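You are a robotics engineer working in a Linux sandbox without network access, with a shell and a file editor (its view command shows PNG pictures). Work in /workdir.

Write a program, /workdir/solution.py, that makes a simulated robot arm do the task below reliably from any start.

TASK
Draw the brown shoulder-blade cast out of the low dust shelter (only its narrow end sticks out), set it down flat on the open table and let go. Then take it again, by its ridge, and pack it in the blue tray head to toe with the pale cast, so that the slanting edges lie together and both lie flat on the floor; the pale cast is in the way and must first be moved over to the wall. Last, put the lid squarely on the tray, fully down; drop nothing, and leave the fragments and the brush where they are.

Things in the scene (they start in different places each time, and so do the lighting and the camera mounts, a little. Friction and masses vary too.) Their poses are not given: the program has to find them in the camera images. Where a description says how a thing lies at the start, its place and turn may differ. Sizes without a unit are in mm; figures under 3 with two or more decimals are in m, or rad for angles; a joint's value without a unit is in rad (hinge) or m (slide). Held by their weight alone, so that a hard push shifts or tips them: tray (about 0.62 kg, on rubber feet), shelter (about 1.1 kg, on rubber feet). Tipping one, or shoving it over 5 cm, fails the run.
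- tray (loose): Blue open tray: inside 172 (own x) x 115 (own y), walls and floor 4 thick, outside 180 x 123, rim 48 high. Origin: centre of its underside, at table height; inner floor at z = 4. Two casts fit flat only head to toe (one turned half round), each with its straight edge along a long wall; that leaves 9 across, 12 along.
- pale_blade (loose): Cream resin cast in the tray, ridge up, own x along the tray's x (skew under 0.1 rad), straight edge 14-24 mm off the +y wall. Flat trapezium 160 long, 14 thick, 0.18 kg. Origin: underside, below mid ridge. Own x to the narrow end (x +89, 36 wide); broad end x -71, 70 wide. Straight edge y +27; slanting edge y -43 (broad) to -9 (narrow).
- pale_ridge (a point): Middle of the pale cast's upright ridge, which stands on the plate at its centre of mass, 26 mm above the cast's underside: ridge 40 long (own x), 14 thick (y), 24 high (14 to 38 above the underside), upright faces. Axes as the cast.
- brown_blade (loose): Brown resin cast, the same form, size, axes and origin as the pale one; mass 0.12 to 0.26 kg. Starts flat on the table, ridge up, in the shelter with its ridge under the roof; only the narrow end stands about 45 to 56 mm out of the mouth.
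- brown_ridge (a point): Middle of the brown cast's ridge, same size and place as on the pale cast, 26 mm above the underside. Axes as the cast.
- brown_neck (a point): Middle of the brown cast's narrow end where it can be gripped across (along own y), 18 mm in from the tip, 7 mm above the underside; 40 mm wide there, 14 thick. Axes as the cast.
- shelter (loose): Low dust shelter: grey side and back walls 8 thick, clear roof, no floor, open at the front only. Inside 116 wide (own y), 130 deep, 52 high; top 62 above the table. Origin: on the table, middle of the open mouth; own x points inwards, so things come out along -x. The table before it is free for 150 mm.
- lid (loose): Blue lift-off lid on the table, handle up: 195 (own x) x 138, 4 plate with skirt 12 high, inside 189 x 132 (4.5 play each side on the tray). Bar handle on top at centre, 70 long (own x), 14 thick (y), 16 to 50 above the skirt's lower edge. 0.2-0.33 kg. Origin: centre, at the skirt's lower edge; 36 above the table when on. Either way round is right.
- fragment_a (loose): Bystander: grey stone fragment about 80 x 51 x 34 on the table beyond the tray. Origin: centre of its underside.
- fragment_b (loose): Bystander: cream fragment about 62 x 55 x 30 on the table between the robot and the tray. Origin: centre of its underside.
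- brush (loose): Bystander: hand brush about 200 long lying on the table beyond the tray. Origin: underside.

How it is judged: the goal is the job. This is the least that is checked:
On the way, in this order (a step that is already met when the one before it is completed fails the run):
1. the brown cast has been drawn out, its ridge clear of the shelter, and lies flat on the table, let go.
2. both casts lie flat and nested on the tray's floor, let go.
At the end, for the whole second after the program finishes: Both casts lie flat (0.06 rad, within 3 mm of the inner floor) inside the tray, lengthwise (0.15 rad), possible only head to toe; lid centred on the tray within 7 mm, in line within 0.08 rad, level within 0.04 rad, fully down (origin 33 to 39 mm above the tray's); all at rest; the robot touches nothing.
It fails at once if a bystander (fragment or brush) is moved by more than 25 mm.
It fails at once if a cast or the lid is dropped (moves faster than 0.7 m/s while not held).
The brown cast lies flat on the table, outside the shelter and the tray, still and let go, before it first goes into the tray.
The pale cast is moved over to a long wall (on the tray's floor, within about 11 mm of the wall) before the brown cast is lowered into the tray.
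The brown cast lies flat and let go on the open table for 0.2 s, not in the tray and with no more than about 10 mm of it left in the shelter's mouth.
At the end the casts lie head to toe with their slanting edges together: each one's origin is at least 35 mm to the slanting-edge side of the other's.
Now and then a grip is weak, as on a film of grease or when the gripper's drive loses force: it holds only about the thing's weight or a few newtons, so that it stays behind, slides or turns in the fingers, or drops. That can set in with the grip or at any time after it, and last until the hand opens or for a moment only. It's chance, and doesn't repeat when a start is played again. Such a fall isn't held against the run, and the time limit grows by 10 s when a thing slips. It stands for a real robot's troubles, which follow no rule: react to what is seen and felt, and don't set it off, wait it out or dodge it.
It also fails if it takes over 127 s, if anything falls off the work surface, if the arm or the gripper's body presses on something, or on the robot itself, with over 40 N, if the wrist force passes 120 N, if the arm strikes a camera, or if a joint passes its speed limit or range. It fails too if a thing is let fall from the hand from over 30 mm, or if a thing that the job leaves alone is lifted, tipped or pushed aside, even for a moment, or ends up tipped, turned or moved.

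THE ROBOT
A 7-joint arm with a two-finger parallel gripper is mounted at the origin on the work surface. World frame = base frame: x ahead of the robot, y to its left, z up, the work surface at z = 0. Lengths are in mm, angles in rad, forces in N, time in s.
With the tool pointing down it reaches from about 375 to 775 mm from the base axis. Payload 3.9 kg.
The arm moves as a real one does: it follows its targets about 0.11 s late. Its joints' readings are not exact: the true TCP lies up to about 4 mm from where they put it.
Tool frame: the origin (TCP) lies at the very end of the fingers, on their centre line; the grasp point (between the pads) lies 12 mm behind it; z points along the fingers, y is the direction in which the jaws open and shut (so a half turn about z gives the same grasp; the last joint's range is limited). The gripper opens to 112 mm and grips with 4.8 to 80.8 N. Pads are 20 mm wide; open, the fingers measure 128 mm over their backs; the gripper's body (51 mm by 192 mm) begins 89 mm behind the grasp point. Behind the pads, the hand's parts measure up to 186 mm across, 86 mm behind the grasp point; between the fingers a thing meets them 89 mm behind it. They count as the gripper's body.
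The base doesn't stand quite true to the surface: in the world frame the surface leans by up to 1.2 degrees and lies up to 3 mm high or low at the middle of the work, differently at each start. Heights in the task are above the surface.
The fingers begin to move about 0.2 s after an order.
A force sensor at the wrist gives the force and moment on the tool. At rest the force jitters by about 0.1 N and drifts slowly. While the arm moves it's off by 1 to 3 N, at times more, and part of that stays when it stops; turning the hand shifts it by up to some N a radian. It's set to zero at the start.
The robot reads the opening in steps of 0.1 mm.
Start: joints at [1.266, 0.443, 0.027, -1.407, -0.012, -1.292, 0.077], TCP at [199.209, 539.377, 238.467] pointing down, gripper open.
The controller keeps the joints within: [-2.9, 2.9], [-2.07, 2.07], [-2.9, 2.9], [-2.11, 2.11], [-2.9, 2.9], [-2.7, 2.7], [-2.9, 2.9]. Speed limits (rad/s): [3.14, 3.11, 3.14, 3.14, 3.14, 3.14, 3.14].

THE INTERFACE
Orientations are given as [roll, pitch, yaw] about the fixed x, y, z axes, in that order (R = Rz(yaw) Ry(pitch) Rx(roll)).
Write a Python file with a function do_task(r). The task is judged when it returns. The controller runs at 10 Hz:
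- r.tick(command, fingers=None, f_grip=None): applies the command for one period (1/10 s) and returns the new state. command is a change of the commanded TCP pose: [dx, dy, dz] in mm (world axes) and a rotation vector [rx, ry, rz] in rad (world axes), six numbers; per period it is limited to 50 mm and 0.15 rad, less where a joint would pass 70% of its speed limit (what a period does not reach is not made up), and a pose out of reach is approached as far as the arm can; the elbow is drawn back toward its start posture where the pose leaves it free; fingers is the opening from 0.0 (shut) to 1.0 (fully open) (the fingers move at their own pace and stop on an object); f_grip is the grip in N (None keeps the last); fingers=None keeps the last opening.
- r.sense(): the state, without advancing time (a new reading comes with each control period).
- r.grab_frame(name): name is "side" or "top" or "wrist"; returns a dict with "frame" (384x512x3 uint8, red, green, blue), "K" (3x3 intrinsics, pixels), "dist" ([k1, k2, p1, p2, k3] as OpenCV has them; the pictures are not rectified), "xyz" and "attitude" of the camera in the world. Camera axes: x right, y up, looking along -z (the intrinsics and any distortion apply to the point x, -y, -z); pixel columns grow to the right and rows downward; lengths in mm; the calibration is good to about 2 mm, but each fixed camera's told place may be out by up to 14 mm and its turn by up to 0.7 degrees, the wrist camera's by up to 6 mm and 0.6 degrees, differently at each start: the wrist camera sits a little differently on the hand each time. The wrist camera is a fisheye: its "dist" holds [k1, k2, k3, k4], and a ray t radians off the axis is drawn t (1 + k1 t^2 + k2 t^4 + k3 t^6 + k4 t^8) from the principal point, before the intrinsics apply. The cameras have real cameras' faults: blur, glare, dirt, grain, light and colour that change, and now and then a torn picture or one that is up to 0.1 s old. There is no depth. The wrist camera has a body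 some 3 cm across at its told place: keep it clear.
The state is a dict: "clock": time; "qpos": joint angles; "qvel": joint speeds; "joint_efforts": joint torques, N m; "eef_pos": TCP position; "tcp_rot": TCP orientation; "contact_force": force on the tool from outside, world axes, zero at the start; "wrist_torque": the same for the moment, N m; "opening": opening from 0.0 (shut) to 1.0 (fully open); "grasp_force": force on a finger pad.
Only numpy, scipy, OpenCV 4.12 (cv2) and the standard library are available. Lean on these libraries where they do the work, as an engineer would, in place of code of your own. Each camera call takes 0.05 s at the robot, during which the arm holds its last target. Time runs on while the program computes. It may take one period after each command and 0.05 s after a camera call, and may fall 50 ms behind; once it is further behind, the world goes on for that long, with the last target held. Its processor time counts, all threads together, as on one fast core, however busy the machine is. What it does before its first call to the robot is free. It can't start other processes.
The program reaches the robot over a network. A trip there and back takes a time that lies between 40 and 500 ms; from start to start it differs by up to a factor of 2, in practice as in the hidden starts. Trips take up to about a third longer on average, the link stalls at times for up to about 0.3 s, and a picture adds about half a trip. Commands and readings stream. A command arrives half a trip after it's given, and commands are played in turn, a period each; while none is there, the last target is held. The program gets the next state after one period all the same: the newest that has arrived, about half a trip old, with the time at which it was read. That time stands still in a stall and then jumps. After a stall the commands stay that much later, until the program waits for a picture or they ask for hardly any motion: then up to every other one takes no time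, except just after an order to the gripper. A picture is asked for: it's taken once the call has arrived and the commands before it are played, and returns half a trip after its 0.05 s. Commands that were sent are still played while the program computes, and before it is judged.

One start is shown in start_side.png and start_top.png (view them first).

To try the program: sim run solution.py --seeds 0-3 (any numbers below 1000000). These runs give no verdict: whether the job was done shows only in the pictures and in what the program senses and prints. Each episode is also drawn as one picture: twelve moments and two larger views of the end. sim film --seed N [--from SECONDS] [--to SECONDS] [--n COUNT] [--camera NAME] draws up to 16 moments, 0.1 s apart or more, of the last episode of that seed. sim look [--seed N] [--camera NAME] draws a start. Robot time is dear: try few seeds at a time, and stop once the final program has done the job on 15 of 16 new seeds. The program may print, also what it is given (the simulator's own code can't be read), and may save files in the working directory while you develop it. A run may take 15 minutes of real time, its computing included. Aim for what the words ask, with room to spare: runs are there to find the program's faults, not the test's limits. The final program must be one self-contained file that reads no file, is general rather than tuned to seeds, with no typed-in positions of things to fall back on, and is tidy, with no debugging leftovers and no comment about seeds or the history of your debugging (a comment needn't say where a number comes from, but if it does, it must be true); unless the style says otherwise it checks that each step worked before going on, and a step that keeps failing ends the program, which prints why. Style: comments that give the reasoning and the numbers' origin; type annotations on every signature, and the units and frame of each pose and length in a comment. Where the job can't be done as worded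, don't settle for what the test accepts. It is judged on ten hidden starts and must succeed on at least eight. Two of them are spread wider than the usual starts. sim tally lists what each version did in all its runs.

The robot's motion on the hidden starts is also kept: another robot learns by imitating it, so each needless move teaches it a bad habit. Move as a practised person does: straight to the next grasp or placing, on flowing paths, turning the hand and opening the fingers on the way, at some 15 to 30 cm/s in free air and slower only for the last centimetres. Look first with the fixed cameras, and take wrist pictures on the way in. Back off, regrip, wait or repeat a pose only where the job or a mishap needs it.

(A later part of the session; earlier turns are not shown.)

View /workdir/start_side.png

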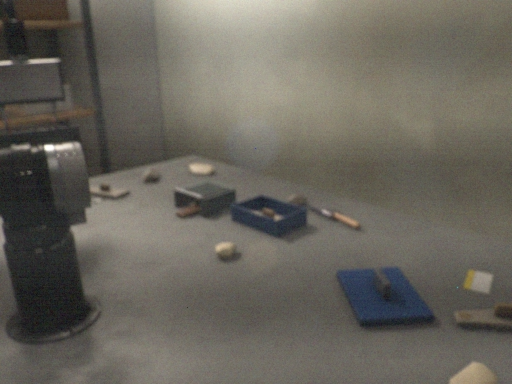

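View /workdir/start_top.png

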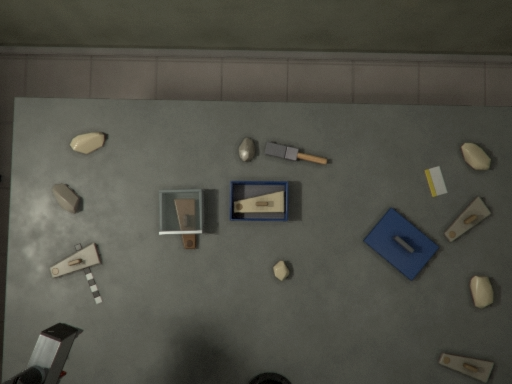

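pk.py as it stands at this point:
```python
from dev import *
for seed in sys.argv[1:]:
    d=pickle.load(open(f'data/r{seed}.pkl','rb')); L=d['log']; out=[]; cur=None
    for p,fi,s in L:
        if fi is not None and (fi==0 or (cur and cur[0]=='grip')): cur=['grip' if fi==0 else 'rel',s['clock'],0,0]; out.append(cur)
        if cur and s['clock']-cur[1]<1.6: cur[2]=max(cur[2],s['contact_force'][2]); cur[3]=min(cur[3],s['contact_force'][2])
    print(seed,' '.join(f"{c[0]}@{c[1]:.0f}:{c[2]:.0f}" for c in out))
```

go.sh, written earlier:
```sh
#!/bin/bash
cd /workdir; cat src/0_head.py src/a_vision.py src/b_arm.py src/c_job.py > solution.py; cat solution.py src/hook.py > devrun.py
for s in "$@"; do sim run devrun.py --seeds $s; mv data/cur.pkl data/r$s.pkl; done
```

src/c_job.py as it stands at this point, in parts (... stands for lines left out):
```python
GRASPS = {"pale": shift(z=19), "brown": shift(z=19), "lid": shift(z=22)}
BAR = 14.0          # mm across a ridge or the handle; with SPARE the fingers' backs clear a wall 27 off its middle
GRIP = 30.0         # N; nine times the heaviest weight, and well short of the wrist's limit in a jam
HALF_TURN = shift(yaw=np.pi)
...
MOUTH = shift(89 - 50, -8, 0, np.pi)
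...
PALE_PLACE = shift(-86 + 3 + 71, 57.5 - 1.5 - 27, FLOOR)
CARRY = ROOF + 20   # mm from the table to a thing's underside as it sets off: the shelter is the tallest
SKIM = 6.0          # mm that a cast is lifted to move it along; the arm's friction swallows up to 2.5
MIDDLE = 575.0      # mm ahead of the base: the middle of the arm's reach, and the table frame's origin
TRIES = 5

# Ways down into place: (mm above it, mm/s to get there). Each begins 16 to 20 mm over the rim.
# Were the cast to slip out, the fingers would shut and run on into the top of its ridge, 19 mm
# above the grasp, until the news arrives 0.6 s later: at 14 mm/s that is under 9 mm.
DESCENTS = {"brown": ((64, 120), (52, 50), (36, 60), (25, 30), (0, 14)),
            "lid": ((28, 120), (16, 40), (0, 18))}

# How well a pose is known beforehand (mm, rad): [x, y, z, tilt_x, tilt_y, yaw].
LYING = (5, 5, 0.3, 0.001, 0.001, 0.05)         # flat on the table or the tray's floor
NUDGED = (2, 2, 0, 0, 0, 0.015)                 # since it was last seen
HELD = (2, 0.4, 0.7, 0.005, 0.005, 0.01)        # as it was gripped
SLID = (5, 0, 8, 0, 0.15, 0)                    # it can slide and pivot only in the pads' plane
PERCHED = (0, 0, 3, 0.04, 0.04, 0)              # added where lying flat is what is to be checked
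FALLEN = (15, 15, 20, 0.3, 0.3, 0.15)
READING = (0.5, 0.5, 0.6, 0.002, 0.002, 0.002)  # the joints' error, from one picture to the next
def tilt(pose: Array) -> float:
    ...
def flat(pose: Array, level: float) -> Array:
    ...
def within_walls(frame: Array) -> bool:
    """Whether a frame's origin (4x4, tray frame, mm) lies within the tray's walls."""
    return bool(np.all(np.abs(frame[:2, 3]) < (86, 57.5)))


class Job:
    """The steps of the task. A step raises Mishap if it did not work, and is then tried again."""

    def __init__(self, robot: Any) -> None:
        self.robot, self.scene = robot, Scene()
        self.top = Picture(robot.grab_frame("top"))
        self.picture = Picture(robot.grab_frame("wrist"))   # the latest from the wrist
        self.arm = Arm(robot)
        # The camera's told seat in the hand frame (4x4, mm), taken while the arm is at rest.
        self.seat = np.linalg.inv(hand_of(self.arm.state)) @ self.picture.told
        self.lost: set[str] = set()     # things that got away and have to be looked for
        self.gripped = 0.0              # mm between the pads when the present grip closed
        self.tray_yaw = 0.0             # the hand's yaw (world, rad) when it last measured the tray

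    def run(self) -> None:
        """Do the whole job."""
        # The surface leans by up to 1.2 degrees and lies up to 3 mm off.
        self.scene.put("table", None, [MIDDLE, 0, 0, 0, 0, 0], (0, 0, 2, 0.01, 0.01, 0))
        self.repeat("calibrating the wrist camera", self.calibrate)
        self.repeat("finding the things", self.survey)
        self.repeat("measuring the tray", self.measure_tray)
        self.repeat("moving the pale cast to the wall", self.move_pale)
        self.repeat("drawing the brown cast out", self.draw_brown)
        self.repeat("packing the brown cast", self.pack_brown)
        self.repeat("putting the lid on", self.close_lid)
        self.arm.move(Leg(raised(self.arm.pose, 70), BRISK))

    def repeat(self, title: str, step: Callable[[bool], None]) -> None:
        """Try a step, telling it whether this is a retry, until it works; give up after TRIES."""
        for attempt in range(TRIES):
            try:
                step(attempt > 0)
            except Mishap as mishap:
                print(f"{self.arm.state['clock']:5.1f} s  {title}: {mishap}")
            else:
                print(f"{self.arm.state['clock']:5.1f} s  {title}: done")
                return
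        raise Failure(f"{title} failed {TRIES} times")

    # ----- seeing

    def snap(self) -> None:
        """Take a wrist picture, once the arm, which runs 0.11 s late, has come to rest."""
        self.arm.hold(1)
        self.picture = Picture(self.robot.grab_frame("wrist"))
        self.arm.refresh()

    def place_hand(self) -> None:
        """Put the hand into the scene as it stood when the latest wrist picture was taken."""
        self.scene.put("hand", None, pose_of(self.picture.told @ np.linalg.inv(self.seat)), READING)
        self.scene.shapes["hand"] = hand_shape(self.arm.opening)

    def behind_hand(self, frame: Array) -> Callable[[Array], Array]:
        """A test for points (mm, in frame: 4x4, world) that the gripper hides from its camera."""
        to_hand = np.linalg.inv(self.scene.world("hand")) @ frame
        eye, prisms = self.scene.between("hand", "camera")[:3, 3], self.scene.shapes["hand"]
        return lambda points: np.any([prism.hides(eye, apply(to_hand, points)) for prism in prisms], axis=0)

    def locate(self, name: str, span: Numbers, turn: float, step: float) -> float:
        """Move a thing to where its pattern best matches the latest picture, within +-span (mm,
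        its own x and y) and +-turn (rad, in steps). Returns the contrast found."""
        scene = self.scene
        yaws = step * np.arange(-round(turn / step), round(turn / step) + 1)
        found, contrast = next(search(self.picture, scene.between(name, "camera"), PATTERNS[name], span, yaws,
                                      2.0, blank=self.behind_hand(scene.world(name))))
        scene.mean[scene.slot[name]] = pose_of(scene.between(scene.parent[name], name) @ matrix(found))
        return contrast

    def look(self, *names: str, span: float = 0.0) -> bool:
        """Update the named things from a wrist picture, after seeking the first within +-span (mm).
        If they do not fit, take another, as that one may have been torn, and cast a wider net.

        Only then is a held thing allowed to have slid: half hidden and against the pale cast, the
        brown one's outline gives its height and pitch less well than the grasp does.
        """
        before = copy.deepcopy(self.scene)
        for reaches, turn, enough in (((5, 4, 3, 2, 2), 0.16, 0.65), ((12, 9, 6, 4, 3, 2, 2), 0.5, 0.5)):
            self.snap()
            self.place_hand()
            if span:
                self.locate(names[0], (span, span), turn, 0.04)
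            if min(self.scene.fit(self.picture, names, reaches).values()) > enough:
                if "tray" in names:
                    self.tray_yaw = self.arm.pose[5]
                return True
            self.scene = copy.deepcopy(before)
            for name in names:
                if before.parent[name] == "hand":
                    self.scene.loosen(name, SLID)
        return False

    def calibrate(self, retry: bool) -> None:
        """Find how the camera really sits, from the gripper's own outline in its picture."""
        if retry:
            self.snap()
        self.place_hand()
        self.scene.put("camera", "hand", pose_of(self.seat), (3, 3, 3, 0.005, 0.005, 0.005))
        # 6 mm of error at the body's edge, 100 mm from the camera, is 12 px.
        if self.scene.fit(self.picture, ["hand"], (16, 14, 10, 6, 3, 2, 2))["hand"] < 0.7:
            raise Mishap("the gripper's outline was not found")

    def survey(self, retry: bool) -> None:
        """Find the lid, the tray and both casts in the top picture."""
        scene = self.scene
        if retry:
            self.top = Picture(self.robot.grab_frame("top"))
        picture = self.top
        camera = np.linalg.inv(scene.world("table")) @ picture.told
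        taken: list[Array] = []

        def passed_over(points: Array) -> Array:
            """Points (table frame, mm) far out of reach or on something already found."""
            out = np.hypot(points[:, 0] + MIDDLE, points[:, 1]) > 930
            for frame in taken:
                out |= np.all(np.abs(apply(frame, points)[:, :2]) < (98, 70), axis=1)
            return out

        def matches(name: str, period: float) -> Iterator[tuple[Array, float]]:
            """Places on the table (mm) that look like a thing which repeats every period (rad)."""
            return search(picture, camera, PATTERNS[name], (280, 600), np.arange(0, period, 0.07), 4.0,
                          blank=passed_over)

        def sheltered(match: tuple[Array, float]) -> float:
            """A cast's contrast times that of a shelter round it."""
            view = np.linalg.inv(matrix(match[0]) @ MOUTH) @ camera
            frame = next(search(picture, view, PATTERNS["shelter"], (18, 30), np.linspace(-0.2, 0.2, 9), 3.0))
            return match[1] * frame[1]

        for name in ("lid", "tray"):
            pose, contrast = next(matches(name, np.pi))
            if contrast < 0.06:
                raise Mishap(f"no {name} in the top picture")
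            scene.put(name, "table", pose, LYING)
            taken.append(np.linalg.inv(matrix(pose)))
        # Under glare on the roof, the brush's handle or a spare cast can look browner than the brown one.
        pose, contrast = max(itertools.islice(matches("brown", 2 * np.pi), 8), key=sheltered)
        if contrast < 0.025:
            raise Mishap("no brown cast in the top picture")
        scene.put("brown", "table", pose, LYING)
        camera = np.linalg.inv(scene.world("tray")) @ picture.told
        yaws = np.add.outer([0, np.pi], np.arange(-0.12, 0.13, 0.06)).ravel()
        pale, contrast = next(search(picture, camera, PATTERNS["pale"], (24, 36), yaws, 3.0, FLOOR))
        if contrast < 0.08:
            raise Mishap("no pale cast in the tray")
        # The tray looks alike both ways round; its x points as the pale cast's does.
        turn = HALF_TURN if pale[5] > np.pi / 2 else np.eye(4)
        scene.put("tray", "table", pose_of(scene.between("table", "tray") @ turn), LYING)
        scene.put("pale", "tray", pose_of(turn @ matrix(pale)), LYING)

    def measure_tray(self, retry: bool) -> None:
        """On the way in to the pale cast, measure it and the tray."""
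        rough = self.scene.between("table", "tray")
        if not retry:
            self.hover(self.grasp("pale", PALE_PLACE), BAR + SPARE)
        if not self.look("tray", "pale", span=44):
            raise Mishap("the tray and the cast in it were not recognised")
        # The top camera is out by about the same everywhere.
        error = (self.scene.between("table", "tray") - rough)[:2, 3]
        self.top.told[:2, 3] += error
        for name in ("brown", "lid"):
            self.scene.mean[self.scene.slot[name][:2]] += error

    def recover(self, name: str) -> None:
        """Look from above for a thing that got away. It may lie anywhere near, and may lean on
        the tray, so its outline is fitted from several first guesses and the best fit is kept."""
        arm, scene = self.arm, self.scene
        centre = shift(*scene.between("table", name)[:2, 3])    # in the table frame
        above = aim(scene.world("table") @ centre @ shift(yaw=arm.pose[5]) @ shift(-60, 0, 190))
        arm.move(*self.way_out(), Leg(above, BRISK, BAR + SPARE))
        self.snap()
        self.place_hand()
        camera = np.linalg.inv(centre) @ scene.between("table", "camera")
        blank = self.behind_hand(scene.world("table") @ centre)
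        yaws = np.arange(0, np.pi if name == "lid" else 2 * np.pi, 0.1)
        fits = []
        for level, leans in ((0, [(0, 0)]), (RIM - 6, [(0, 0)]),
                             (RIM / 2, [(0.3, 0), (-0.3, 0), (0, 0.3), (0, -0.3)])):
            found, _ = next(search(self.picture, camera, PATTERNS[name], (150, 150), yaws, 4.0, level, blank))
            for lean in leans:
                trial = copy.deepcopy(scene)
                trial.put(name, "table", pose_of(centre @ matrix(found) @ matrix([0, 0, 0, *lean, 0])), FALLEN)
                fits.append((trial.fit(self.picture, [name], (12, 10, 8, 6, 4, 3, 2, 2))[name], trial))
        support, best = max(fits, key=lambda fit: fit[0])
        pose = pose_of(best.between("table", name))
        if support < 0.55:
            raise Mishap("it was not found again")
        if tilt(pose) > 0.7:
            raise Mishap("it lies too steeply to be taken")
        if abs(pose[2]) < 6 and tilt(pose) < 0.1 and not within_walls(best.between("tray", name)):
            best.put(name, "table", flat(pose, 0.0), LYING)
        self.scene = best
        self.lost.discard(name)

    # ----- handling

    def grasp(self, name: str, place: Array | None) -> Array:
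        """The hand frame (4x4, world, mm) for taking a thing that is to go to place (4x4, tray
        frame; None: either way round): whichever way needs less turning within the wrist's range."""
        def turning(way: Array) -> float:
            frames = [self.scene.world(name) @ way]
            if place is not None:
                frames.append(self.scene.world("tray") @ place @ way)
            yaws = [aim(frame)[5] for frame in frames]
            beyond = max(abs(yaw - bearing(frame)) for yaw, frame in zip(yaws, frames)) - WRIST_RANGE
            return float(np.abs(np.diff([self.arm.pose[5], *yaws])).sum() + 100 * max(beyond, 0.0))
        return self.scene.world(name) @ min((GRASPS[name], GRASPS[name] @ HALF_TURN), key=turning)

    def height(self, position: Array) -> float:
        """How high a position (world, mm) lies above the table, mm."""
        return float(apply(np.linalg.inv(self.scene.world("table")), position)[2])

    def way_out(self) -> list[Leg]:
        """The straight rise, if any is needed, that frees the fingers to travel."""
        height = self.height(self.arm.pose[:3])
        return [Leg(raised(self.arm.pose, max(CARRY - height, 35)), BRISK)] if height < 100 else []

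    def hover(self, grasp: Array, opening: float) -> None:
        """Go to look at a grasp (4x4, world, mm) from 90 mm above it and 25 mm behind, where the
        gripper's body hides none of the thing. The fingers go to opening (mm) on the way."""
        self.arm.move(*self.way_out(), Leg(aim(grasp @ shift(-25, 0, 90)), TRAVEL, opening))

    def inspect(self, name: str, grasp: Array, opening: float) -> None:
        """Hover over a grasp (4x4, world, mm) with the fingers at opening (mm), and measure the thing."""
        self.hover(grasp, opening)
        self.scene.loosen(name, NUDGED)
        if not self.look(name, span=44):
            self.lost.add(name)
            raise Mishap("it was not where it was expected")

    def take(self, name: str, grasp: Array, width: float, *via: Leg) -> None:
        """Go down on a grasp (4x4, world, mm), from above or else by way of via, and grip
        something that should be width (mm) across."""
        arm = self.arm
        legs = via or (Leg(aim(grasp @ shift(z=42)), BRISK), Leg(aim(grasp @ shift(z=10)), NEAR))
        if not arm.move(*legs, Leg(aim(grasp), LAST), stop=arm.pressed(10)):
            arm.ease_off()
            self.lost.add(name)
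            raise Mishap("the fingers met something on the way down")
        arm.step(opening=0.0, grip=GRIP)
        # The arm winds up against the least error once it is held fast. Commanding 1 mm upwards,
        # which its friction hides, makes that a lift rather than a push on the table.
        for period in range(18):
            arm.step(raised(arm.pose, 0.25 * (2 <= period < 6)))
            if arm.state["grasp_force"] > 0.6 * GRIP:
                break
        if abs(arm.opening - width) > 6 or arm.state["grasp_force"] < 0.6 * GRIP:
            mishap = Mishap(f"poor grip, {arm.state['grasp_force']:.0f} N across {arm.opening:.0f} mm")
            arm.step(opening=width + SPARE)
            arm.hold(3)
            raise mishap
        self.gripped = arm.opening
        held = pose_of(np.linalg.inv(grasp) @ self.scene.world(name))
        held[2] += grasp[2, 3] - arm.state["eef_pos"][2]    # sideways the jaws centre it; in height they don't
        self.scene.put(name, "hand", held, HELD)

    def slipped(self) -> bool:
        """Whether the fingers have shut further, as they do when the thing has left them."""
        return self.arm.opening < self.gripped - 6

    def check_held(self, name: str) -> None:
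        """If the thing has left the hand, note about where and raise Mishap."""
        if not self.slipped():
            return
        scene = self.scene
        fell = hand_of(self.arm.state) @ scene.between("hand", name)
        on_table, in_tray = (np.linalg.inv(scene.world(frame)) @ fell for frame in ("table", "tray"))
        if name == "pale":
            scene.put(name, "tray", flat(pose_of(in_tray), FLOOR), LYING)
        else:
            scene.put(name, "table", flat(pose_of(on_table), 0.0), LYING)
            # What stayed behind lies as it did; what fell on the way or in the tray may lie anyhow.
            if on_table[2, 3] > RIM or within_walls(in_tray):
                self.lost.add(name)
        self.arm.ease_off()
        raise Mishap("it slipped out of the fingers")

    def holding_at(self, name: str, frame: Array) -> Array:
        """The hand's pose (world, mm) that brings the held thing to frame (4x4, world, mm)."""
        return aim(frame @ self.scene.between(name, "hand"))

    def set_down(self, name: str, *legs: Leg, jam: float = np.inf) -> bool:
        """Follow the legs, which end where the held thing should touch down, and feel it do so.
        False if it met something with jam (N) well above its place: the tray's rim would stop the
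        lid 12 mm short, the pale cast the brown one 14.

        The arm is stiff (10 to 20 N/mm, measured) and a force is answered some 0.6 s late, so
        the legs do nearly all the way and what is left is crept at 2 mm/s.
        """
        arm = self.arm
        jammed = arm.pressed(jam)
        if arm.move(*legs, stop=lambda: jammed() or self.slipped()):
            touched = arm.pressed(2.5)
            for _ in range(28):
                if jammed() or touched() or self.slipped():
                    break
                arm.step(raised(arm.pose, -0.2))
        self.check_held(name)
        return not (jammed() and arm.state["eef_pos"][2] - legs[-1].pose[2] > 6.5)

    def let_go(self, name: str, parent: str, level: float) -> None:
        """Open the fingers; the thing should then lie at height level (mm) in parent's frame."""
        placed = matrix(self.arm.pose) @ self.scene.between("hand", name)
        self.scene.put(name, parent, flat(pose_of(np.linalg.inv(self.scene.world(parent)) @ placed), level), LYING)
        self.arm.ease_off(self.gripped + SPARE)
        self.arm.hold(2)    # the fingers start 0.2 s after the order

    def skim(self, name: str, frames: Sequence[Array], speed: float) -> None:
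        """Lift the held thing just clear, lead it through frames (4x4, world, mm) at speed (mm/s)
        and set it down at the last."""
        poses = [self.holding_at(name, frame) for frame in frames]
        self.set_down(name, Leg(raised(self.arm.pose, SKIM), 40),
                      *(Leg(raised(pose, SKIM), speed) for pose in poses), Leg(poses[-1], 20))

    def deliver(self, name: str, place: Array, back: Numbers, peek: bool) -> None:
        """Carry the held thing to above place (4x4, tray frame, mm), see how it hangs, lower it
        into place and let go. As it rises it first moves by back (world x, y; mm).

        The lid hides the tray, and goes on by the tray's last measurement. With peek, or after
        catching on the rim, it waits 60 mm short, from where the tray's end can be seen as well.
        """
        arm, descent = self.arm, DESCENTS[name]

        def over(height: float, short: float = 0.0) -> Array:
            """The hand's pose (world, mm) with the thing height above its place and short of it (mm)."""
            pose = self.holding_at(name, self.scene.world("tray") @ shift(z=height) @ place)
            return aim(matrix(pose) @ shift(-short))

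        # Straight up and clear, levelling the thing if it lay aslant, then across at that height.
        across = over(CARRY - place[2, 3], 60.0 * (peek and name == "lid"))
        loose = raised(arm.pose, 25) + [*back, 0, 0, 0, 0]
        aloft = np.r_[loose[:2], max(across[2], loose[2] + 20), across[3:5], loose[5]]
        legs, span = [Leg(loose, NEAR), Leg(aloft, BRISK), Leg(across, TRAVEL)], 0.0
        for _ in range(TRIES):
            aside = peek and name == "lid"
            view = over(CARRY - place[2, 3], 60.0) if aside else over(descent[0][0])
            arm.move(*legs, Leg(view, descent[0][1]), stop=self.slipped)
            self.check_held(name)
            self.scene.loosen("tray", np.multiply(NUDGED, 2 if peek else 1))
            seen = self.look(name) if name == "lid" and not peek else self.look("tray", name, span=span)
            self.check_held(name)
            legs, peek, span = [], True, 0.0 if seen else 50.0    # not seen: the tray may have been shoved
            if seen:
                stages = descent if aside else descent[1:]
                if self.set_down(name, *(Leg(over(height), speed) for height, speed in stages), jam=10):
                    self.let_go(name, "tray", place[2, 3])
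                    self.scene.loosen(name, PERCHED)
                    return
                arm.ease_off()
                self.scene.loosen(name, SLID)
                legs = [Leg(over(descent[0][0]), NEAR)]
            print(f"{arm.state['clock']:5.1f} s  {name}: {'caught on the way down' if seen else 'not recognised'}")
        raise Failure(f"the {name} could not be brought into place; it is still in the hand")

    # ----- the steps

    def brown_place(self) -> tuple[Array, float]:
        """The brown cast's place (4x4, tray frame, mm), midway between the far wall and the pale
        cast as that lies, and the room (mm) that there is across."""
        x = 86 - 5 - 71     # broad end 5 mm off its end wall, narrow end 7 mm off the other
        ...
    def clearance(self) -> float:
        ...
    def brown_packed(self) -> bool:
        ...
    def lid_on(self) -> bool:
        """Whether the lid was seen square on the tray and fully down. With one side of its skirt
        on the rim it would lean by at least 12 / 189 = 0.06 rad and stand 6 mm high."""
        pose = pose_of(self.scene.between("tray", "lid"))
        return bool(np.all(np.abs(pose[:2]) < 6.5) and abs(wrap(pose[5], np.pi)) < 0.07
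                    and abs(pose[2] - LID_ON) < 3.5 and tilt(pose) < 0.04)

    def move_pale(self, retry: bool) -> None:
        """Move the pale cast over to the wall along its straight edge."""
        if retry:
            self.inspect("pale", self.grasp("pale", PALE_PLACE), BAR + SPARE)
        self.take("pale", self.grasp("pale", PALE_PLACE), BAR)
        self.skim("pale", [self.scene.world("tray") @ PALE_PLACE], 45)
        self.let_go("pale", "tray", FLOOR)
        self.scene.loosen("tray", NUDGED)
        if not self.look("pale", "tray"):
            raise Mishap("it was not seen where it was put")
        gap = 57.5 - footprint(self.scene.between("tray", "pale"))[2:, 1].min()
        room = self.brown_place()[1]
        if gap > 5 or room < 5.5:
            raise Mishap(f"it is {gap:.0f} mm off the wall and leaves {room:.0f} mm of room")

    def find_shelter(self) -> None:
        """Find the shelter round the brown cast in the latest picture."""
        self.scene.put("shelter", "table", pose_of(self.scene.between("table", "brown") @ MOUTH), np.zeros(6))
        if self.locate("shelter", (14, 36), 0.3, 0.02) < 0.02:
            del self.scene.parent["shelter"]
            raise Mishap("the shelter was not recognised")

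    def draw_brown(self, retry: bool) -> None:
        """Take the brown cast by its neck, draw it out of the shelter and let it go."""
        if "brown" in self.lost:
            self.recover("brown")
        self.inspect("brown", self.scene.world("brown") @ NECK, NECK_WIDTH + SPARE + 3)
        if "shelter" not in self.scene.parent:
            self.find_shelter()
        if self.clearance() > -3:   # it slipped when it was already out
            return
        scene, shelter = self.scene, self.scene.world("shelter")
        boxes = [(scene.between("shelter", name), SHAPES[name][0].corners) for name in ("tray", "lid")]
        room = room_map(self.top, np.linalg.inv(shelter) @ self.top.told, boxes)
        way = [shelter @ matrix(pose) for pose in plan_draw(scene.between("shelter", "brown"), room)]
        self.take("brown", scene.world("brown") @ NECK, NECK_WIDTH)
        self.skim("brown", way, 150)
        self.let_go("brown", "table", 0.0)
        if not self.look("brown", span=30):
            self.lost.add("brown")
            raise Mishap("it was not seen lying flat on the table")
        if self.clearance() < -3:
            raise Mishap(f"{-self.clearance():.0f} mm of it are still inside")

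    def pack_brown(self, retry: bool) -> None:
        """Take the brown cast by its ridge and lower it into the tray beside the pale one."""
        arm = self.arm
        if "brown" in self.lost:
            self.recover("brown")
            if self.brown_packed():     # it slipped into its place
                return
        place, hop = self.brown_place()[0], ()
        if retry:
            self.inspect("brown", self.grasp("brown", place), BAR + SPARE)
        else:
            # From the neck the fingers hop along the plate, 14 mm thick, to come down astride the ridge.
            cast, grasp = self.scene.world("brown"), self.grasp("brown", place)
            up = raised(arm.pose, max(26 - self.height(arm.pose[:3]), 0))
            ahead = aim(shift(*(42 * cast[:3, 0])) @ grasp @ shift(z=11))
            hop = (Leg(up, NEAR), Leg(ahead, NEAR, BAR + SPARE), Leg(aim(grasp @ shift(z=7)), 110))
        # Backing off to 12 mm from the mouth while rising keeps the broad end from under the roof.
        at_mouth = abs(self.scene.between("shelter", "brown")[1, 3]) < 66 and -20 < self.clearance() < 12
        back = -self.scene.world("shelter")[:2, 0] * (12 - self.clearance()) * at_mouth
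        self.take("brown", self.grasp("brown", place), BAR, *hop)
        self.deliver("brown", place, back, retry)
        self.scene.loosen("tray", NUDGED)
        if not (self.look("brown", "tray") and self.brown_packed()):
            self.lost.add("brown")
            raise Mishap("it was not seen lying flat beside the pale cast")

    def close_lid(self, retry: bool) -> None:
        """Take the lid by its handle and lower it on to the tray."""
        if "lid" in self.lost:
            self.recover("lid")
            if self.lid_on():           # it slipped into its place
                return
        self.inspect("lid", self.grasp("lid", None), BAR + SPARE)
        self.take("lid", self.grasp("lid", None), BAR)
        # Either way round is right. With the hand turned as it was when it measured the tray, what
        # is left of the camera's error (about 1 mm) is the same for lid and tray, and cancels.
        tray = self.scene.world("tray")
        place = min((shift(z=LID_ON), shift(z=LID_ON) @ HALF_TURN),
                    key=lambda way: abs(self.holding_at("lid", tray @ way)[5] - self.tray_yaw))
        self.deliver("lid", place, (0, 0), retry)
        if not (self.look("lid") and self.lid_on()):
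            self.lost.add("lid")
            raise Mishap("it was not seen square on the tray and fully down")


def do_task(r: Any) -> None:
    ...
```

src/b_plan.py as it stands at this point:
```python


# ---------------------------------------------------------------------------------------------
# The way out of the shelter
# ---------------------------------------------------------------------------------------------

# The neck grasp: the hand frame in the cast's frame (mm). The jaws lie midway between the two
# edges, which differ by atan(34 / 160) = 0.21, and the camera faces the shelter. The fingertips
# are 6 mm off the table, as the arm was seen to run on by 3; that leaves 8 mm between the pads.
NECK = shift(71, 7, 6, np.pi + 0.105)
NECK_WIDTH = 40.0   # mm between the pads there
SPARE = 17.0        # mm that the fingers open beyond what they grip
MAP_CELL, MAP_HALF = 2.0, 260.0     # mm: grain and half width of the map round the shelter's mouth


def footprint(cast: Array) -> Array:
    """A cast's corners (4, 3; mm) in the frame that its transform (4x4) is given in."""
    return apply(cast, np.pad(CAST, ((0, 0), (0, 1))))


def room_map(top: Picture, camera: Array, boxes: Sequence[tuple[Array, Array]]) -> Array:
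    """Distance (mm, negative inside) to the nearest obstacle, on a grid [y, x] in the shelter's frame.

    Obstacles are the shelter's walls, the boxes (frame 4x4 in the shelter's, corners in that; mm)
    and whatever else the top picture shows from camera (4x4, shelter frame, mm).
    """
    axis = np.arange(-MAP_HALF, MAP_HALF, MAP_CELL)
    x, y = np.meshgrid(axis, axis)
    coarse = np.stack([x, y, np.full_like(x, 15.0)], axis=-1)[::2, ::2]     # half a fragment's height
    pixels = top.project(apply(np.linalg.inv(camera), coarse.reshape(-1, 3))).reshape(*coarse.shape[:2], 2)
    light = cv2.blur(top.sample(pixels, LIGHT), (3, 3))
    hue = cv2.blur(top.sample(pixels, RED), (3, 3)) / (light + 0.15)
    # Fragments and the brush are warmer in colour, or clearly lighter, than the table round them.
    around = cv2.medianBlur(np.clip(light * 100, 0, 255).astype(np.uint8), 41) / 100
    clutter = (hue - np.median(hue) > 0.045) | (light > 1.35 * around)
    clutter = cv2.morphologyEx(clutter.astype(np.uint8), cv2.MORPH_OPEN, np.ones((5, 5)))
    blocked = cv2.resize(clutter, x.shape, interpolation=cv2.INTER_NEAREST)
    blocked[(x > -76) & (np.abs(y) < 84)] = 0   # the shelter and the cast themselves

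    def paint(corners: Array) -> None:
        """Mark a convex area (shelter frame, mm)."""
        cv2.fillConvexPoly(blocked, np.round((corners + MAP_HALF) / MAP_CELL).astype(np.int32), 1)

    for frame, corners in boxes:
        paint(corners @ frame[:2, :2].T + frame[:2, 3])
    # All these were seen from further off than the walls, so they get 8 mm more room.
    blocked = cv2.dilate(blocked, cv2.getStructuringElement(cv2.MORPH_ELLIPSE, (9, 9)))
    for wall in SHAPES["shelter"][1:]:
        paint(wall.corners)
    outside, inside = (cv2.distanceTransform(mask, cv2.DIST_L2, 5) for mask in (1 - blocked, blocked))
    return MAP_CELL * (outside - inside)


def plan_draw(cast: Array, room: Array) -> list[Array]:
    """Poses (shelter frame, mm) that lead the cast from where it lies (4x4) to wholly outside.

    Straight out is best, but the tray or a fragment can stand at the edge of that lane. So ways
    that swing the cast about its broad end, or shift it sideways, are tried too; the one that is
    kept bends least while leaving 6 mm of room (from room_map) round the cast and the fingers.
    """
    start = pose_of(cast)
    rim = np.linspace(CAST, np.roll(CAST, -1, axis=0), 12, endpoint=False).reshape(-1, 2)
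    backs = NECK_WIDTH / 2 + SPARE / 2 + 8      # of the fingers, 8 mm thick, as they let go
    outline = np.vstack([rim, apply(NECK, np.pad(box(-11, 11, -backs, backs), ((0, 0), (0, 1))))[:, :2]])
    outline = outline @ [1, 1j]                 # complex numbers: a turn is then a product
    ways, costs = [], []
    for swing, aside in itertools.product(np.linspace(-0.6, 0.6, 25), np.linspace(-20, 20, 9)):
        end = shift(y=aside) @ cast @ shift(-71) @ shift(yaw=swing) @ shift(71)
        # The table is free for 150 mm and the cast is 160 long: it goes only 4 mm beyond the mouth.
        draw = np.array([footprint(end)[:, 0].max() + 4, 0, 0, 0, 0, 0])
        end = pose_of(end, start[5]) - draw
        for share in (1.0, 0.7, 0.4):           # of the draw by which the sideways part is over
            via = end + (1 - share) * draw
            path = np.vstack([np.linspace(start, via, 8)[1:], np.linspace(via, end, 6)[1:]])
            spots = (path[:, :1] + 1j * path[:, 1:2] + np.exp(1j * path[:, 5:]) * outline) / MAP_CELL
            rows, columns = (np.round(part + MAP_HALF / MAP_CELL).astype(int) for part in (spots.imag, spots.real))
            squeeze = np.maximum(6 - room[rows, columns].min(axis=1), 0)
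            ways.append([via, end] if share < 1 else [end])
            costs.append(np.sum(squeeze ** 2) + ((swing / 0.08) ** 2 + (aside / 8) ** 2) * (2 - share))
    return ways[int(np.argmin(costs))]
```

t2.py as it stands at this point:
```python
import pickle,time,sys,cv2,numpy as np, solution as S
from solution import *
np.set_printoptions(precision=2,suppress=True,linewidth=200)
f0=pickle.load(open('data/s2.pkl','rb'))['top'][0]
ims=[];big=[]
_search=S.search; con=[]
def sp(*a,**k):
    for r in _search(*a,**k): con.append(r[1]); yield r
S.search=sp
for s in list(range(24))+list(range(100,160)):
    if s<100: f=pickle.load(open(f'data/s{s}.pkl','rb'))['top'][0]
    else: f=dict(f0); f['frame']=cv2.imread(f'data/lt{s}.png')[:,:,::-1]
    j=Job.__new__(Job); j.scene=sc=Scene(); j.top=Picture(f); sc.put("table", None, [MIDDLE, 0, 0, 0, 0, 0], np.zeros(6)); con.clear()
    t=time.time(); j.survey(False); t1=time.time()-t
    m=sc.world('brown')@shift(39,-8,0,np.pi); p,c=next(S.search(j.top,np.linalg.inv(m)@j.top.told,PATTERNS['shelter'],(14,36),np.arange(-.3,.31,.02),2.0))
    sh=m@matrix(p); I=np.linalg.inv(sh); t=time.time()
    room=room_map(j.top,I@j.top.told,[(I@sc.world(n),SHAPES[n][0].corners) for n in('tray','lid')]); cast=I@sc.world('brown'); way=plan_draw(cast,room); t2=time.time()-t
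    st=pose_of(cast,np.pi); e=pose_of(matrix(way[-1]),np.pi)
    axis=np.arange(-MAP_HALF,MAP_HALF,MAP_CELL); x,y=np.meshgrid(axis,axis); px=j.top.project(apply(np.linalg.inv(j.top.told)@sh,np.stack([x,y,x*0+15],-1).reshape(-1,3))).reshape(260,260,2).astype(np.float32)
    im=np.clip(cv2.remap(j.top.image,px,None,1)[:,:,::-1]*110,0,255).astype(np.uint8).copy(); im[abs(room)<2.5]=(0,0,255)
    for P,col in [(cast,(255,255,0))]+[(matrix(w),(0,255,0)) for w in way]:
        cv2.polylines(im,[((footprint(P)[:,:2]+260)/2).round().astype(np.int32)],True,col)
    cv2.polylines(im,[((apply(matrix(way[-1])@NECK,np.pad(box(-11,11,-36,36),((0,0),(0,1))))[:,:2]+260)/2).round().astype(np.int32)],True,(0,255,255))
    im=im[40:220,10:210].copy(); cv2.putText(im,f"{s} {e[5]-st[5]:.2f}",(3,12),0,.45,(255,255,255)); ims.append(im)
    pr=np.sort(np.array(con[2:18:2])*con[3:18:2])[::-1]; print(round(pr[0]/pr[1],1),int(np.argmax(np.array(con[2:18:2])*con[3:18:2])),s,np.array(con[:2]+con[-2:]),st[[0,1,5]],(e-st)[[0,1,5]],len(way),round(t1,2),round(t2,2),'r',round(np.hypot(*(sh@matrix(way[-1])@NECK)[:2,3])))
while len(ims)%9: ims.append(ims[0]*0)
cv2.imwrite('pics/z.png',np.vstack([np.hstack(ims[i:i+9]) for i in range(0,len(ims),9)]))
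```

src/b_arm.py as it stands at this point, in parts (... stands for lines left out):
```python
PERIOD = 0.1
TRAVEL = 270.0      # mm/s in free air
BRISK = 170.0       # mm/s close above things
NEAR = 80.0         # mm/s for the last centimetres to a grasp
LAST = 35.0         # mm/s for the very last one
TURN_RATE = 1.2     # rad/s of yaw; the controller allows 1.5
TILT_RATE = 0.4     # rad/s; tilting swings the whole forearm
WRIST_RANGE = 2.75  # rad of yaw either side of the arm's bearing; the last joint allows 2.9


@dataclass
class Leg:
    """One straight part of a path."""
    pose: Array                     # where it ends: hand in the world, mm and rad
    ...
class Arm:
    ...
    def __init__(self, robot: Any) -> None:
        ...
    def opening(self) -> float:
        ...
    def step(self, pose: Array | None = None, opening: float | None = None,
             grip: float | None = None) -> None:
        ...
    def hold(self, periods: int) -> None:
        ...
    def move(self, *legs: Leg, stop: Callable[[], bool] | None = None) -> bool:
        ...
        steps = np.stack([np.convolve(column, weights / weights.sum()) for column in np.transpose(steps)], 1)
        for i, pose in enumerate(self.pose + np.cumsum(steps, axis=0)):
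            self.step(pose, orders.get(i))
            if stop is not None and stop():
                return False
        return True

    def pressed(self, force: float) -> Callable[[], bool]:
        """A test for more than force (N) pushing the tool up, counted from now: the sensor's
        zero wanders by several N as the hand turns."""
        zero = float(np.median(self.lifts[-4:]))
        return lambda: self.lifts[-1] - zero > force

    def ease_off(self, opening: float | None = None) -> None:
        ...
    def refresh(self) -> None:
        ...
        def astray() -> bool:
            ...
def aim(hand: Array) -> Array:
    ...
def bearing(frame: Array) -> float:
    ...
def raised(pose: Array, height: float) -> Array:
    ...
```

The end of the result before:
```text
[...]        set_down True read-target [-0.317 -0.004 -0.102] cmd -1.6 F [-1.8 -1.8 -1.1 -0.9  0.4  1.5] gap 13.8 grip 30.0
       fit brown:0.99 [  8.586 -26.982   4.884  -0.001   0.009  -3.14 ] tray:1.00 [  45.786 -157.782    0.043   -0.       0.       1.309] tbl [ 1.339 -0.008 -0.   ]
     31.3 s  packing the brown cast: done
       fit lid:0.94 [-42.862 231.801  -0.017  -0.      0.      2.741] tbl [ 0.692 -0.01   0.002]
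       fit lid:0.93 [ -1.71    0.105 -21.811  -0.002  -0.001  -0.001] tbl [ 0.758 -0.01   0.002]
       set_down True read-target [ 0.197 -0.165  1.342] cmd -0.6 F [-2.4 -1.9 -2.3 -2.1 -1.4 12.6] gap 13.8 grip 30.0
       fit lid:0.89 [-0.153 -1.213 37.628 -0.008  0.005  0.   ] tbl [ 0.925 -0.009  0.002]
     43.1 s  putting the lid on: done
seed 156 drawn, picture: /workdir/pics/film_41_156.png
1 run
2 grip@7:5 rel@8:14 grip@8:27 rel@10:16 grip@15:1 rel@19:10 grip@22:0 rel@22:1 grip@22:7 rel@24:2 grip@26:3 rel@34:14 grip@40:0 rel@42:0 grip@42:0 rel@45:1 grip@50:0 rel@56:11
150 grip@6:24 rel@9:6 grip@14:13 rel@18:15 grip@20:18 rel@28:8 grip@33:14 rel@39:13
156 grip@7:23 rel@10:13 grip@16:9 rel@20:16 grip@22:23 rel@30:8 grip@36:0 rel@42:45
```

```bash
cd /workdir; python3 - <<'E'
s=open('src/c_job.py').read()
# look: no special case for held things
a=s.index("    def look("); b=s.index("    def calibrate(")
s=s[:a]+'''    def look(self, *names: str, span: float = 0.0) -> bool:
        """Update the named things from a wrist picture, after seeking the first within +-span (mm).
        If they do not fit, take another, as that one may have been torn, and cast a wider net."""
        before = copy.deepcopy(self.scene)
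        for reaches, turn, enough in (((5, 4, 3, 2, 2), 0.16, 0.65), ((12, 9, 6, 4, 3, 2, 2), 0.5, 0.5)):
            self.snap()
            self.place_hand()
            if span:
                self.locate(names[0], (span, span), turn, 0.04)
            if min(self.scene.fit(self.picture, names, reaches).values()) > enough:
                if "tray" in names:
                    self.tray_yaw = self.arm.pose[5]
                return True
            self.scene = copy.deepcopy(before)
        return False

    def look_held(self, name: str, with_tray: bool, span: float) -> bool:
        """See how a thing hangs in the hand and, with_tray, where that is (sought within +-span, mm)."""
        slot = self.scene.slot[name]
        gripped = self.scene.mean[slot]
        self.scene.loosen(name, SLID)
        self.scene.loosen("tray", NUDGED)
        seen = self.look("tray", name, span=span) if with_tray else self.look(name)
        # Half hidden, a cast's outline was seen to be out by up to 3 mm in height and 0.05 rad in
        # pitch. The grasp gives both better than that, so only a clear slide is believed.
        change = np.abs(self.scene.mean[slot] - gripped)
        if change[2] < 5 and change[4] < 0.09:
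            self.scene.mean[slot[2:5]] = gripped[2:5]
        return seen

'''+s[b:]
a=s.index("        arm.step(opening=0.0, grip=GRIP)"); b=s.index("        self.gripped = arm.opening")
s=s[:a]+'''        # A grip that lacks force is closed once more on the spot; one of the wrong width is a miss.
        for second in (False, True):
            force, gap = arm.grip(GRIP, width), arm.opening
            if force > 0.6 * GRIP and abs(gap - width) < 6:
                break
            arm.ease_off(width + SPARE)
            arm.hold(4)
            if second or abs(gap - width) >= 6:
                raise Mishap(f"poor grip, {force:.0f} N across {gap:.0f} mm")
'''+s[b:]
a=s.index("    def deliver("); b=s.index("    # ----- the steps")
s=s[:a]+'''    def over(self, name: str, place: Array, height: float, short: float = 0.0) -> Array:
        """The hand's pose (world, mm) that holds a thing height (mm) above place (4x4, tray frame),
        drawn back along the hand's x by short (mm)."""
        pose = self.holding_at(name, self.scene.world("tray") @ shift(z=height) @ place)
        return aim(matrix(pose) @ shift(-short))

    def deliver(self, name: str, place: Array, back: Numbers, unsure: bool) -> None:
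        """Carry the held thing to above place (4x4, tray frame, mm), see how it hangs, lower it
        into place and let go. As it rises it first moves by back (world x, y; mm).

        The lid hides the tray, and goes on by the tray's last measurement. When a mishap has left
        that unsure, it waits 60 mm short, from where the tray's end can be seen as well.
        """
        arm, descent, high = self.arm, DESCENTS[name], CARRY - place[2, 3]
        short, span = 60.0 * (unsure and name == "lid"), 0.0
        # Straight up and clear, levelling the thing if it lay aslant, then across at that height.
        across = self.over(name, place, high, short)
        loose = raised(arm.pose, 25) + [*back, 0, 0, 0, 0]
        aloft = np.r_[loose[:2], max(across[2], loose[2] + 20), across[3:5], loose[5]]
        legs = [Leg(loose, NEAR), Leg(aloft, BRISK), Leg(across, TRAVEL)]
        for _ in range(TRIES):
            view = self.over(name, place, high if short else descent[0][0], short)
            arm.move(*legs, Leg(view, descent[0][1]), stop=self.slipped)
            self.check_held(name)
            seen = self.look_held(name, name != "lid" or short > 0, span)
            self.check_held(name)
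            if seen:
                stages = descent if short else descent[1:]
                if self.set_down(name, *(Leg(self.over(name, place, z), speed) for z, speed in stages), jam=10):
                    self.let_go(name, "tray", place[2, 3])
                    self.scene.loosen(name, PERCHED)
                    return
                arm.ease_off()
            self.report(f"{name}: {'caught on the way down' if seen else 'not recognised over the tray'}")
            legs = [Leg(self.over(name, place, descent[0][0]), NEAR)]
            short, span = 60.0 * (name == "lid"), 0.0 if seen else 50.0     # the tray may have been shoved
        raise Failure(f"the {name} could not be brought into place; it is still in the hand")

'''+s[b:]
s=s.replace('''                print(f"{self.arm.state['clock']:5.1f} s  {title}: {mishap}")
            else:
                print(f"{self.arm.state['clock']:5.1f} s  {title}: done")
                return
        raise Failure(f"{title} failed {TRIES} times")
''','''                self.report(f"{title}: {mishap}")
            else:
                self.report(f"{title}: done")
                return
        raise Failure(f"{title} failed {TRIES} times")

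    def report(self, news: str) -> None:
        """Print a line of progress."""
        print(f"{self.arm.state['clock']:5.1f} s  {news}")
''')
s=s.replace("+ 100 * max(beyond","+ 15 * max(beyond")
s=s.replace("(25, 30), (0, 14))","(25, 30), (0.5, 14))").replace("(16, 40), (0, 18))","(16, 40), (0.7, 18))")
a=s.index("    def move_pale("); b=s.index("    def find_shelter(")
s=s[:a]+'''    def pale_placed(self) -> bool:
        """Whether the pale cast was seen within 5 mm of its wall, leaving 5.5 of the 9 mm of room."""
        gap = 57.5 - footprint(self.scene.between("tray", "pale"))[2:, 1].min()     # its straight edge
        return bool(gap < 5 and self.brown_place()[1] > 5.5)

    def move_pale(self, retry: bool) -> None:
        """Move the pale cast over to the wall along its straight edge."""
        if retry:
            self.inspect("pale", self.grasp("pale", PALE_PLACE), BAR + SPARE)
            if self.pale_placed():
                return
        self.take("pale", self.grasp("pale", PALE_PLACE), BAR)
        self.skim("pale", [self.scene.world("tray") @ PALE_PLACE], 45)
        self.let_go("pale", "tray", FLOOR)
        self.scene.loosen("tray", NUDGED)
        if not (self.look("pale", "tray") and self.pale_placed()):
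            raise Mishap("it was not seen lying along the wall")

'''+s[b:]
s=s.replace('''        way = [shelter @ matrix(pose) for pose in plan_draw(scene.between("shelter", "brown"), room)]
        self.take("brown", scene.world("brown") @ NECK, NECK_WIDTH)
''','''        # A slippery grip on the tapering neck can squeeze the cast further in. The fingers then take
        # it nearer the tip, to stay 22 mm from the mouth: half their width, the roof's lip and a margin.
        cast = scene.between("shelter", "brown")
        neck = shift(np.clip(22 + (cast @ NECK)[0, 3], 0, 14)) @ NECK
        way = [shelter @ matrix(pose) for pose in plan_draw(cast, neck, room)]
        self.take("brown", scene.world("brown") @ neck, NECK_WIDTH)
''')
a=s.index("    def pack_brown("); b=s.index("        # Backing off to 12 mm")
s=s[:a]+'''    def pack_brown(self, retry: bool) -> None:
        """Take the brown cast by its ridge and lower it into the tray beside the pale one."""
        if "brown" in self.lost:
            self.recover("brown")
        place, hop = self.brown_place()[0], ()
        grasp = self.grasp("brown", place)
        if retry or abs(aim(grasp)[5] - self.arm.pose[5]) > 0.5:
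            self.inspect("brown", grasp, BAR + SPARE)
            if self.brown_packed():     # it slipped into its place
                return
        else:
            # From the neck the fingers hop along the plate, 14 mm thick, to come down astride the ridge.
            up = raised(self.arm.pose, max(26 - self.height(self.arm.pose[:3]), 0))
            ahead = aim(shift(*(42 * self.scene.world("brown")[:3, 0])) @ grasp @ shift(z=11))
            hop = (Leg(up, NEAR), Leg(ahead, NEAR, BAR + SPARE), Leg(aim(grasp @ shift(z=7)), 110))
'''+s[b:]
s=s.replace('''            self.recover("lid")
            if self.lid_on():           # it slipped into its place
                return
        self.inspect("lid", self.grasp("lid", None), BAR + SPARE)
''','''            self.recover("lid")
        self.inspect("lid", self.grasp("lid", None), BAR + SPARE)
        if self.lid_on():   # it slipped into its place
            return
''')
s=s.replace('["hand"] < 0.7','["hand"] < 0.6')
open('src/c_job.py','w').write(s)

s=open('src/b_plan.py').read()
s=s.replace("def plan_draw(cast: Array, room: Array)","def plan_draw(cast: Array, neck: Array, room: Array)").replace("apply(NECK, np.pad","apply(neck, np.pad")
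s=s.replace('''lies (4x4) to wholly outside.
''','''lies (4x4) to wholly outside,
    held by the hand at neck (4x4, cast frame, mm).
''')
open('src/b_plan.py','w').write(s)
s=open('t2.py').read(); s=s.replace("plan_draw(cast,room)","plan_draw(cast,NECK,room)"); open('t2.py','w').write(s)

s=open('src/b_arm.py').read()
s=s.replace("WRIST_RANGE = 2.75  #","WRIST_RANGE = 2.6   #")
s=s.replace('''    def pressed(''','''    def grip(self, force: float, width: float) -> float:
        """Shut the fingers with force (N) on something about width (mm) across; returns the force read."""
        self.step(opening=0.0, grip=force)
        closed = 0
        for period in range(18):    # time enough for the fingers' delay, their travel and a stalled link
            # The arm winds up against the least error once it is held fast. Commanding 1 mm
            # upwards, which its friction hides, lessens the push on the table that this gives.
            self.step(raised(self.pose, 0.25 * (2 <= period < 6)))
            closed += self.opening < width + 3
            if self.state["grasp_force"] > 0.6 * force or closed > 3:
                break
        return float(self.state["grasp_force"])

    def pressed(''')
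open('src/b_arm.py','w').write(s)
E
echo '{"v":1,"faults":[{"grip":3,"when":"d<40 and z<58","open":0.15,"len":2},{"grip":4,"when":"d<8 and z<88","open":0.15,"len":2}]}' > fault.json; ./go.sh 3 | cut -c1-170;  python3 pk.py 3
echo '{"v":1,"faults":[{"grip":3,"when":"d<110 and z>70","open":0.15,"len":2},{"grip":5,"when":"d<90","open":0.15,"len":2}]}' > fault.json; ./go.sh 4 | cut -c1-170
```

```text
seed 3: ran (46.77 s, 1.66 s of it while the program computed)
  peaks (forces smoothed over 0.04 s; joint_speed as a share of its limit): {'wrist_N': 70.69, 'joint_speed': 0.36}
  printed:
       fit hand:0.91 [ 71.913  12.422 188.238   0.      0.239  -1.572] tbl [0. 0. 0.]
      0.7 s  calibrating the wrist camera: done
      0.7 s  finding the things: done
       fit tray:1.00 [ 56.449 -76.361  -0.028   0.     -0.      1.613] pale:0.99 [-8.924 13.146  3.965 -0.    -0.    -0.027] tbl [-1.25   0.003  0.   ]
      5.0 s  measuring the tray: done
       set_down True read-target [ 0.037 -0.101 -0.282] cmd -1.8 F [-2.  -1.9 -2.1 -2.  -2.   2.4] gap 13.8 grip 30.0
       fit pale:0.98 [-11.015  27.959   3.956   0.      0.      0.001] tray:1.00 [ 56.865 -76.609  -0.036  -0.     -0.      1.612] tbl [-1.602  0.002 -0.   ]
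     10.4 s  moving the pale cast to the wall: done
       fit brown:0.97 [   8.014 -271.715   -0.051    0.       0.       2.914] tbl [-1.899  0.009  0.002]
       set_down True read-target [-0.567 -0.942 -2.274] cmd -3.6 F [-1.5 -1.4 -1.4 -1.5 -1.6 -0. ] gap 39.5 grip 29.8
       fit brown:0.99 [-107.001 -252.948   -0.077   -0.      -0.       2.908] tbl [-2.521  0.013 -0.007]
     20.1 s  drawing the brown cast out: done
       fit tray:1.00 [ 56.096 -76.139   0.035  -0.      0.      1.611] brown:1.00 [ -1.209  -0.286 -20.807   0.      0.025  -3.144] tbl [-2.603  0.012 -0.008]
    FAULT at [656.86  -64.563  53.989   0.012  -0.008   1.613]
     27.8 s  packing the brown cast: it slipped out of the fingers
       fit brown:0.99 [ 81.979 -65.874   7.786  -0.093   0.009  -1.532] tbl [-2.572  0.012 -0.008]
       fit brown:0.99 [ 82.063 -66.035   8.313  -0.098  -0.012  -1.531] tbl [-2.675  0.012 -0.007]
       fit brown:0.99 [ 82.365 -65.864   8.545  -0.097  -0.031  -1.53 ] tbl [-2.621  0.011 -0.007]
       fit brown:0.99 [ 81.917 -66.129   7.808  -0.086   0.023  -1.532] tbl [-2.626  0.012 -0.008]
       fit brown:0.99 [ 82.004 -66.054   8.56   -0.073   0.013  -1.531] tbl [-2.633  0.011 -0.008]
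       fit brown:0.99 [ 81.883 -65.884   8.379  -0.117   0.02   -1.533] tbl [-2.614  0.012 -0.007]
       fit brown:0.98 [ 82.126 -65.681   6.516  -0.025   0.028  -1.541] tbl [-2.576  0.012 -0.008]
     31.4 s  packing the brown cast: done
       fit lid:1.00 [-88.993 363.186  -0.031  -0.      0.      0.405] tbl [-3.536  0.007 -0.009]
    FAULT at [630.352 -77.044  82.82    0.007  -0.009   1.611]
       fit lid:0.95 [  1.269   0.157 -22.097   0.001  -0.     -0.   ] tbl [-3.443  0.007 -0.009]
       set_down False read-target [-0.28   0.738 26.509] cmd 13.8 F [ 0.  -0.1 -0.  -0.2  0.1 21.7] gap 9.2 grip 23.5
     40.6 s  lid: caught on the way down
     41.1 s  putting the lid on: it slipped out of the fingers
       fit lid:0.52 [ 32.589 -50.517  31.404   0.023  -0.004   0.044] tbl [-3.395  0.007 -0.01 ]
       fit lid:1.00 [ 60.268 -79.664  39.806  -0.004   0.013   1.613] tbl [-3.42   0.008 -0.009]
       fit lid:1.00 [ 60.276 -79.7    39.882  -0.005   0.013   1.612] tbl [-3.389  0.008 -0.009]
       fit lid:1.00 [ 60.286 -79.664  39.709  -0.004   0.013   1.613] tbl [-3.402  0.007 -0.009]
       fit lid:1.00 [ 60.281 -79.709  39.897  -0.005   0.013   1.612] tbl [-3.393  0.008 -0.009]
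       fit lid:1.00 [ 60.279 -79.686  39.823  -0.005   0.013   1.613] tbl [-3.396  0.007 -0.009]
       fit lid:0.99 [ 60.179 -79.693  39.139  -0.      0.011   1.612] tbl [-3.455  0.007 -0.009]
     44.3 s  putting the lid on: done
seed 3 drawn, picture: /workdir/pics/film_42_3.png
1 run
3 grip@7:17 rel@10:12 grip@15:1 rel@19:10 grip@22:27 rel@27:0 grip@27:0 rel@28:1 grip@36:27 rel@39:0 grip@40:72 rel@41:1
seed 4: ran (64.79 s, 1.76 s of it while the program computed)
  peaks (forces smoothed over 0.04 s; joint_speed as a share of its limit): {'wrist_N': 30.46, 'joint_speed': 0.24}
  printed:
       fit hand:0.98 [ 70.324  12.587 195.655  -0.003   0.233  -1.576] tbl [0. 0. 0.]
      0.9 s  calibrating the wrist camera: done
      0.9 s  finding the things: done
       fit tray:1.00 [-49.54   -7.24    0.059  -0.      0.      1.316] pale:0.94 [-9.405 16.051  4.029  0.     0.     0.066] tbl [ 2.602 -0.003  0.007]
      5.0 s  measuring the tray: done
       set_down True read-target [0.446 1.883 0.206] cmd -1.8 F [-1.8 -1.3 -1.5 -1.2 -0.3  3.8] gap 13.8 grip 30.0
       fit pale:0.98 [-9.597 27.477  3.987  0.     0.     0.013] tray:1.00 [-49.6    -7.488   0.057  -0.      0.      1.315] tbl [ 2.523 -0.003  0.008]
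     10.4 s  moving the pale cast to the wall: it was not seen lying along the wall
       fit pale:0.99 [-9.475 27.617  4.033  0.     0.     0.005] tbl [ 3.434 -0.004  0.01 ]
     12.2 s  moving the pale cast to the wall: done
       fit brown:0.98 [  18.484 -286.866   -0.011    0.       0.       3.042] tbl [ 3.209 -0.001  0.012]
       set_down True read-target [-0.372 -0.476 -0.008] cmd -2.0 F [-1.1 -0.9 -1.3 -1.1 -0.9  5.5] gap 39.8 grip 29.9
       fit brown:1.00 [ -98.216 -276.203   -0.       0.       0.       3.033] tbl [ 3.145 -0.001  0.014]
     20.7 s  drawing the brown cast out: done
    FAULT at [526.399 -94.838 105.309  -0.001   0.014   0.841]
       fit tray:1.00 [-50.452  -7.397   0.084  -0.      0.      1.315] brown:0.49 [  5.132  -0.15  -27.227   0.      0.161  -3.148] tbl [ 3.251 -0.001  0.014]
       fit tray:1.00 [-49.986  -7.44    0.084  -0.      0.      1.316] brown:0.75 [ -4.966   0.512 -48.919  -0.      0.286  -3.139] tbl [ 3.362 -0.002  0.014]
     27.3 s  packing the brown cast: it slipped out of the fingers
       fit brown:0.99 [-25.313 -31.764  27.166  -0.289   0.111  -1.831] tbl [ 3.35  -0.001  0.014]
       fit brown:0.98 [-25.151 -31.534  29.346  -0.321   0.084  -1.829] tbl [ 3.259 -0.001  0.014]
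       fit brown:0.97 [-25.188 -31.459  28.987  -0.318   0.09   -1.83 ] tbl [ 3.301 -0.001  0.014]
       fit brown:0.99 [-25.359 -31.509  28.765  -0.311   0.104  -1.831] tbl [ 3.331 -0.001  0.014]
       fit brown:0.99 [-25.329 -31.671  28.043  -0.298   0.097  -1.828] tbl [ 3.302 -0.001  0.014]
       fit brown:0.98 [-25.276 -31.211  29.762  -0.326   0.106  -1.832] tbl [ 3.331 -0.001  0.014]
       fit brown:1.00 [-25.406 -32.349  27.453  -0.295   0.114  -1.825] tbl [ 3.313 -0.001  0.014]
       fit tray:1.00 [-49.744  -7.611   0.084  -0.      0.      1.314] brown:1.00 [  0.782  -0.437 -16.623   0.      0.025  -3.143] tbl [ 3.332 -0.001  0.014]
       set_down True read-target [0.316 0.227 0.968] cmd -1.0 F [-1.8 -2.  -2.1 -1.8 -1.8  3.5] gap 13.8 grip 29.7
       fit brown:0.92 [  9.661 -26.945   5.109  -0.001  -0.004  -3.137] tray:1.00 [-49.444  -7.473   0.09   -0.      0.      1.317] tbl [ 3.475 -0.001  0.014]
     41.1 s  packing the brown cast: done
       fit lid:1.00 [-50.086 245.793  -0.005  -0.     -0.      1.278] tbl [ 3.44  -0.001  0.012]
    FAULT at [526.395  68.602 108.911  -0.001   0.013   1.305]
       fit lid:0.65 [  2.543  -0.522 -47.732   0.      0.068  -0.022] tbl [ 3.524 -0.001  0.013]
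       fit lid:0.81 [  4.873  -0.59  -48.182   0.      0.083  -0.026] tbl [ 3.489 -0.001  0.013]
     50.2 s  putting the lid on: it slipped out of the fingers
       fit lid:0.88 [-14.638  89.887 -93.255  -0.063   0.012   2.854] tbl [ 3.446 -0.001  0.013]
       fit lid:0.97 [-40.678  20.692  42.089  -0.083   0.018   1.282] tbl [ 3.438 -0.001  0.013]
       fit lid:0.97 [-40.66   20.727  42.017  -0.084   0.018   1.282] tbl [ 3.461 -0.001  0.013]
       fit lid:0.97 [-40.654  20.721  42.017  -0.084   0.017   1.282] tbl [ 3.453 -0.001  0.013]
       fit lid:0.97 [-40.659  20.723  42.037  -0.084   0.018   1.282] tbl [ 3.459 -0.001  0.013]
       fit lid:0.97 [-40.663  20.715  41.996  -0.083   0.017   1.282] tbl [ 3.456 -0.001  0.013]
       fit lid:0.98 [-40.661  20.222  42.199  -0.079   0.015   1.283] tbl [ 3.444 -0.001  0.013]
       fit tray:1.00 [-49.38   -7.232   0.096  -0.      0.      1.316] lid:0.94 [ -0.191  -0.179 -23.172   0.001  -0.002   0.002] tbl [ 3.452 -0.001  0.013]
       set_down True read-target [0.524 1.302 0.746] cmd -0.8 F [-2.3 -2.4 -2.2 -2.3 -2.4  5.2] gap 13.8 grip 29.9
       fit lid:0.89 [ 0.956 -0.405 36.6    0.006  0.001  0.003] tbl [ 3.479 -0.001  0.013]
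     62.3 s  putting the lid on: done
seed 4 drawn, picture: /workdir/pics/film_43_4.png
1 run
```

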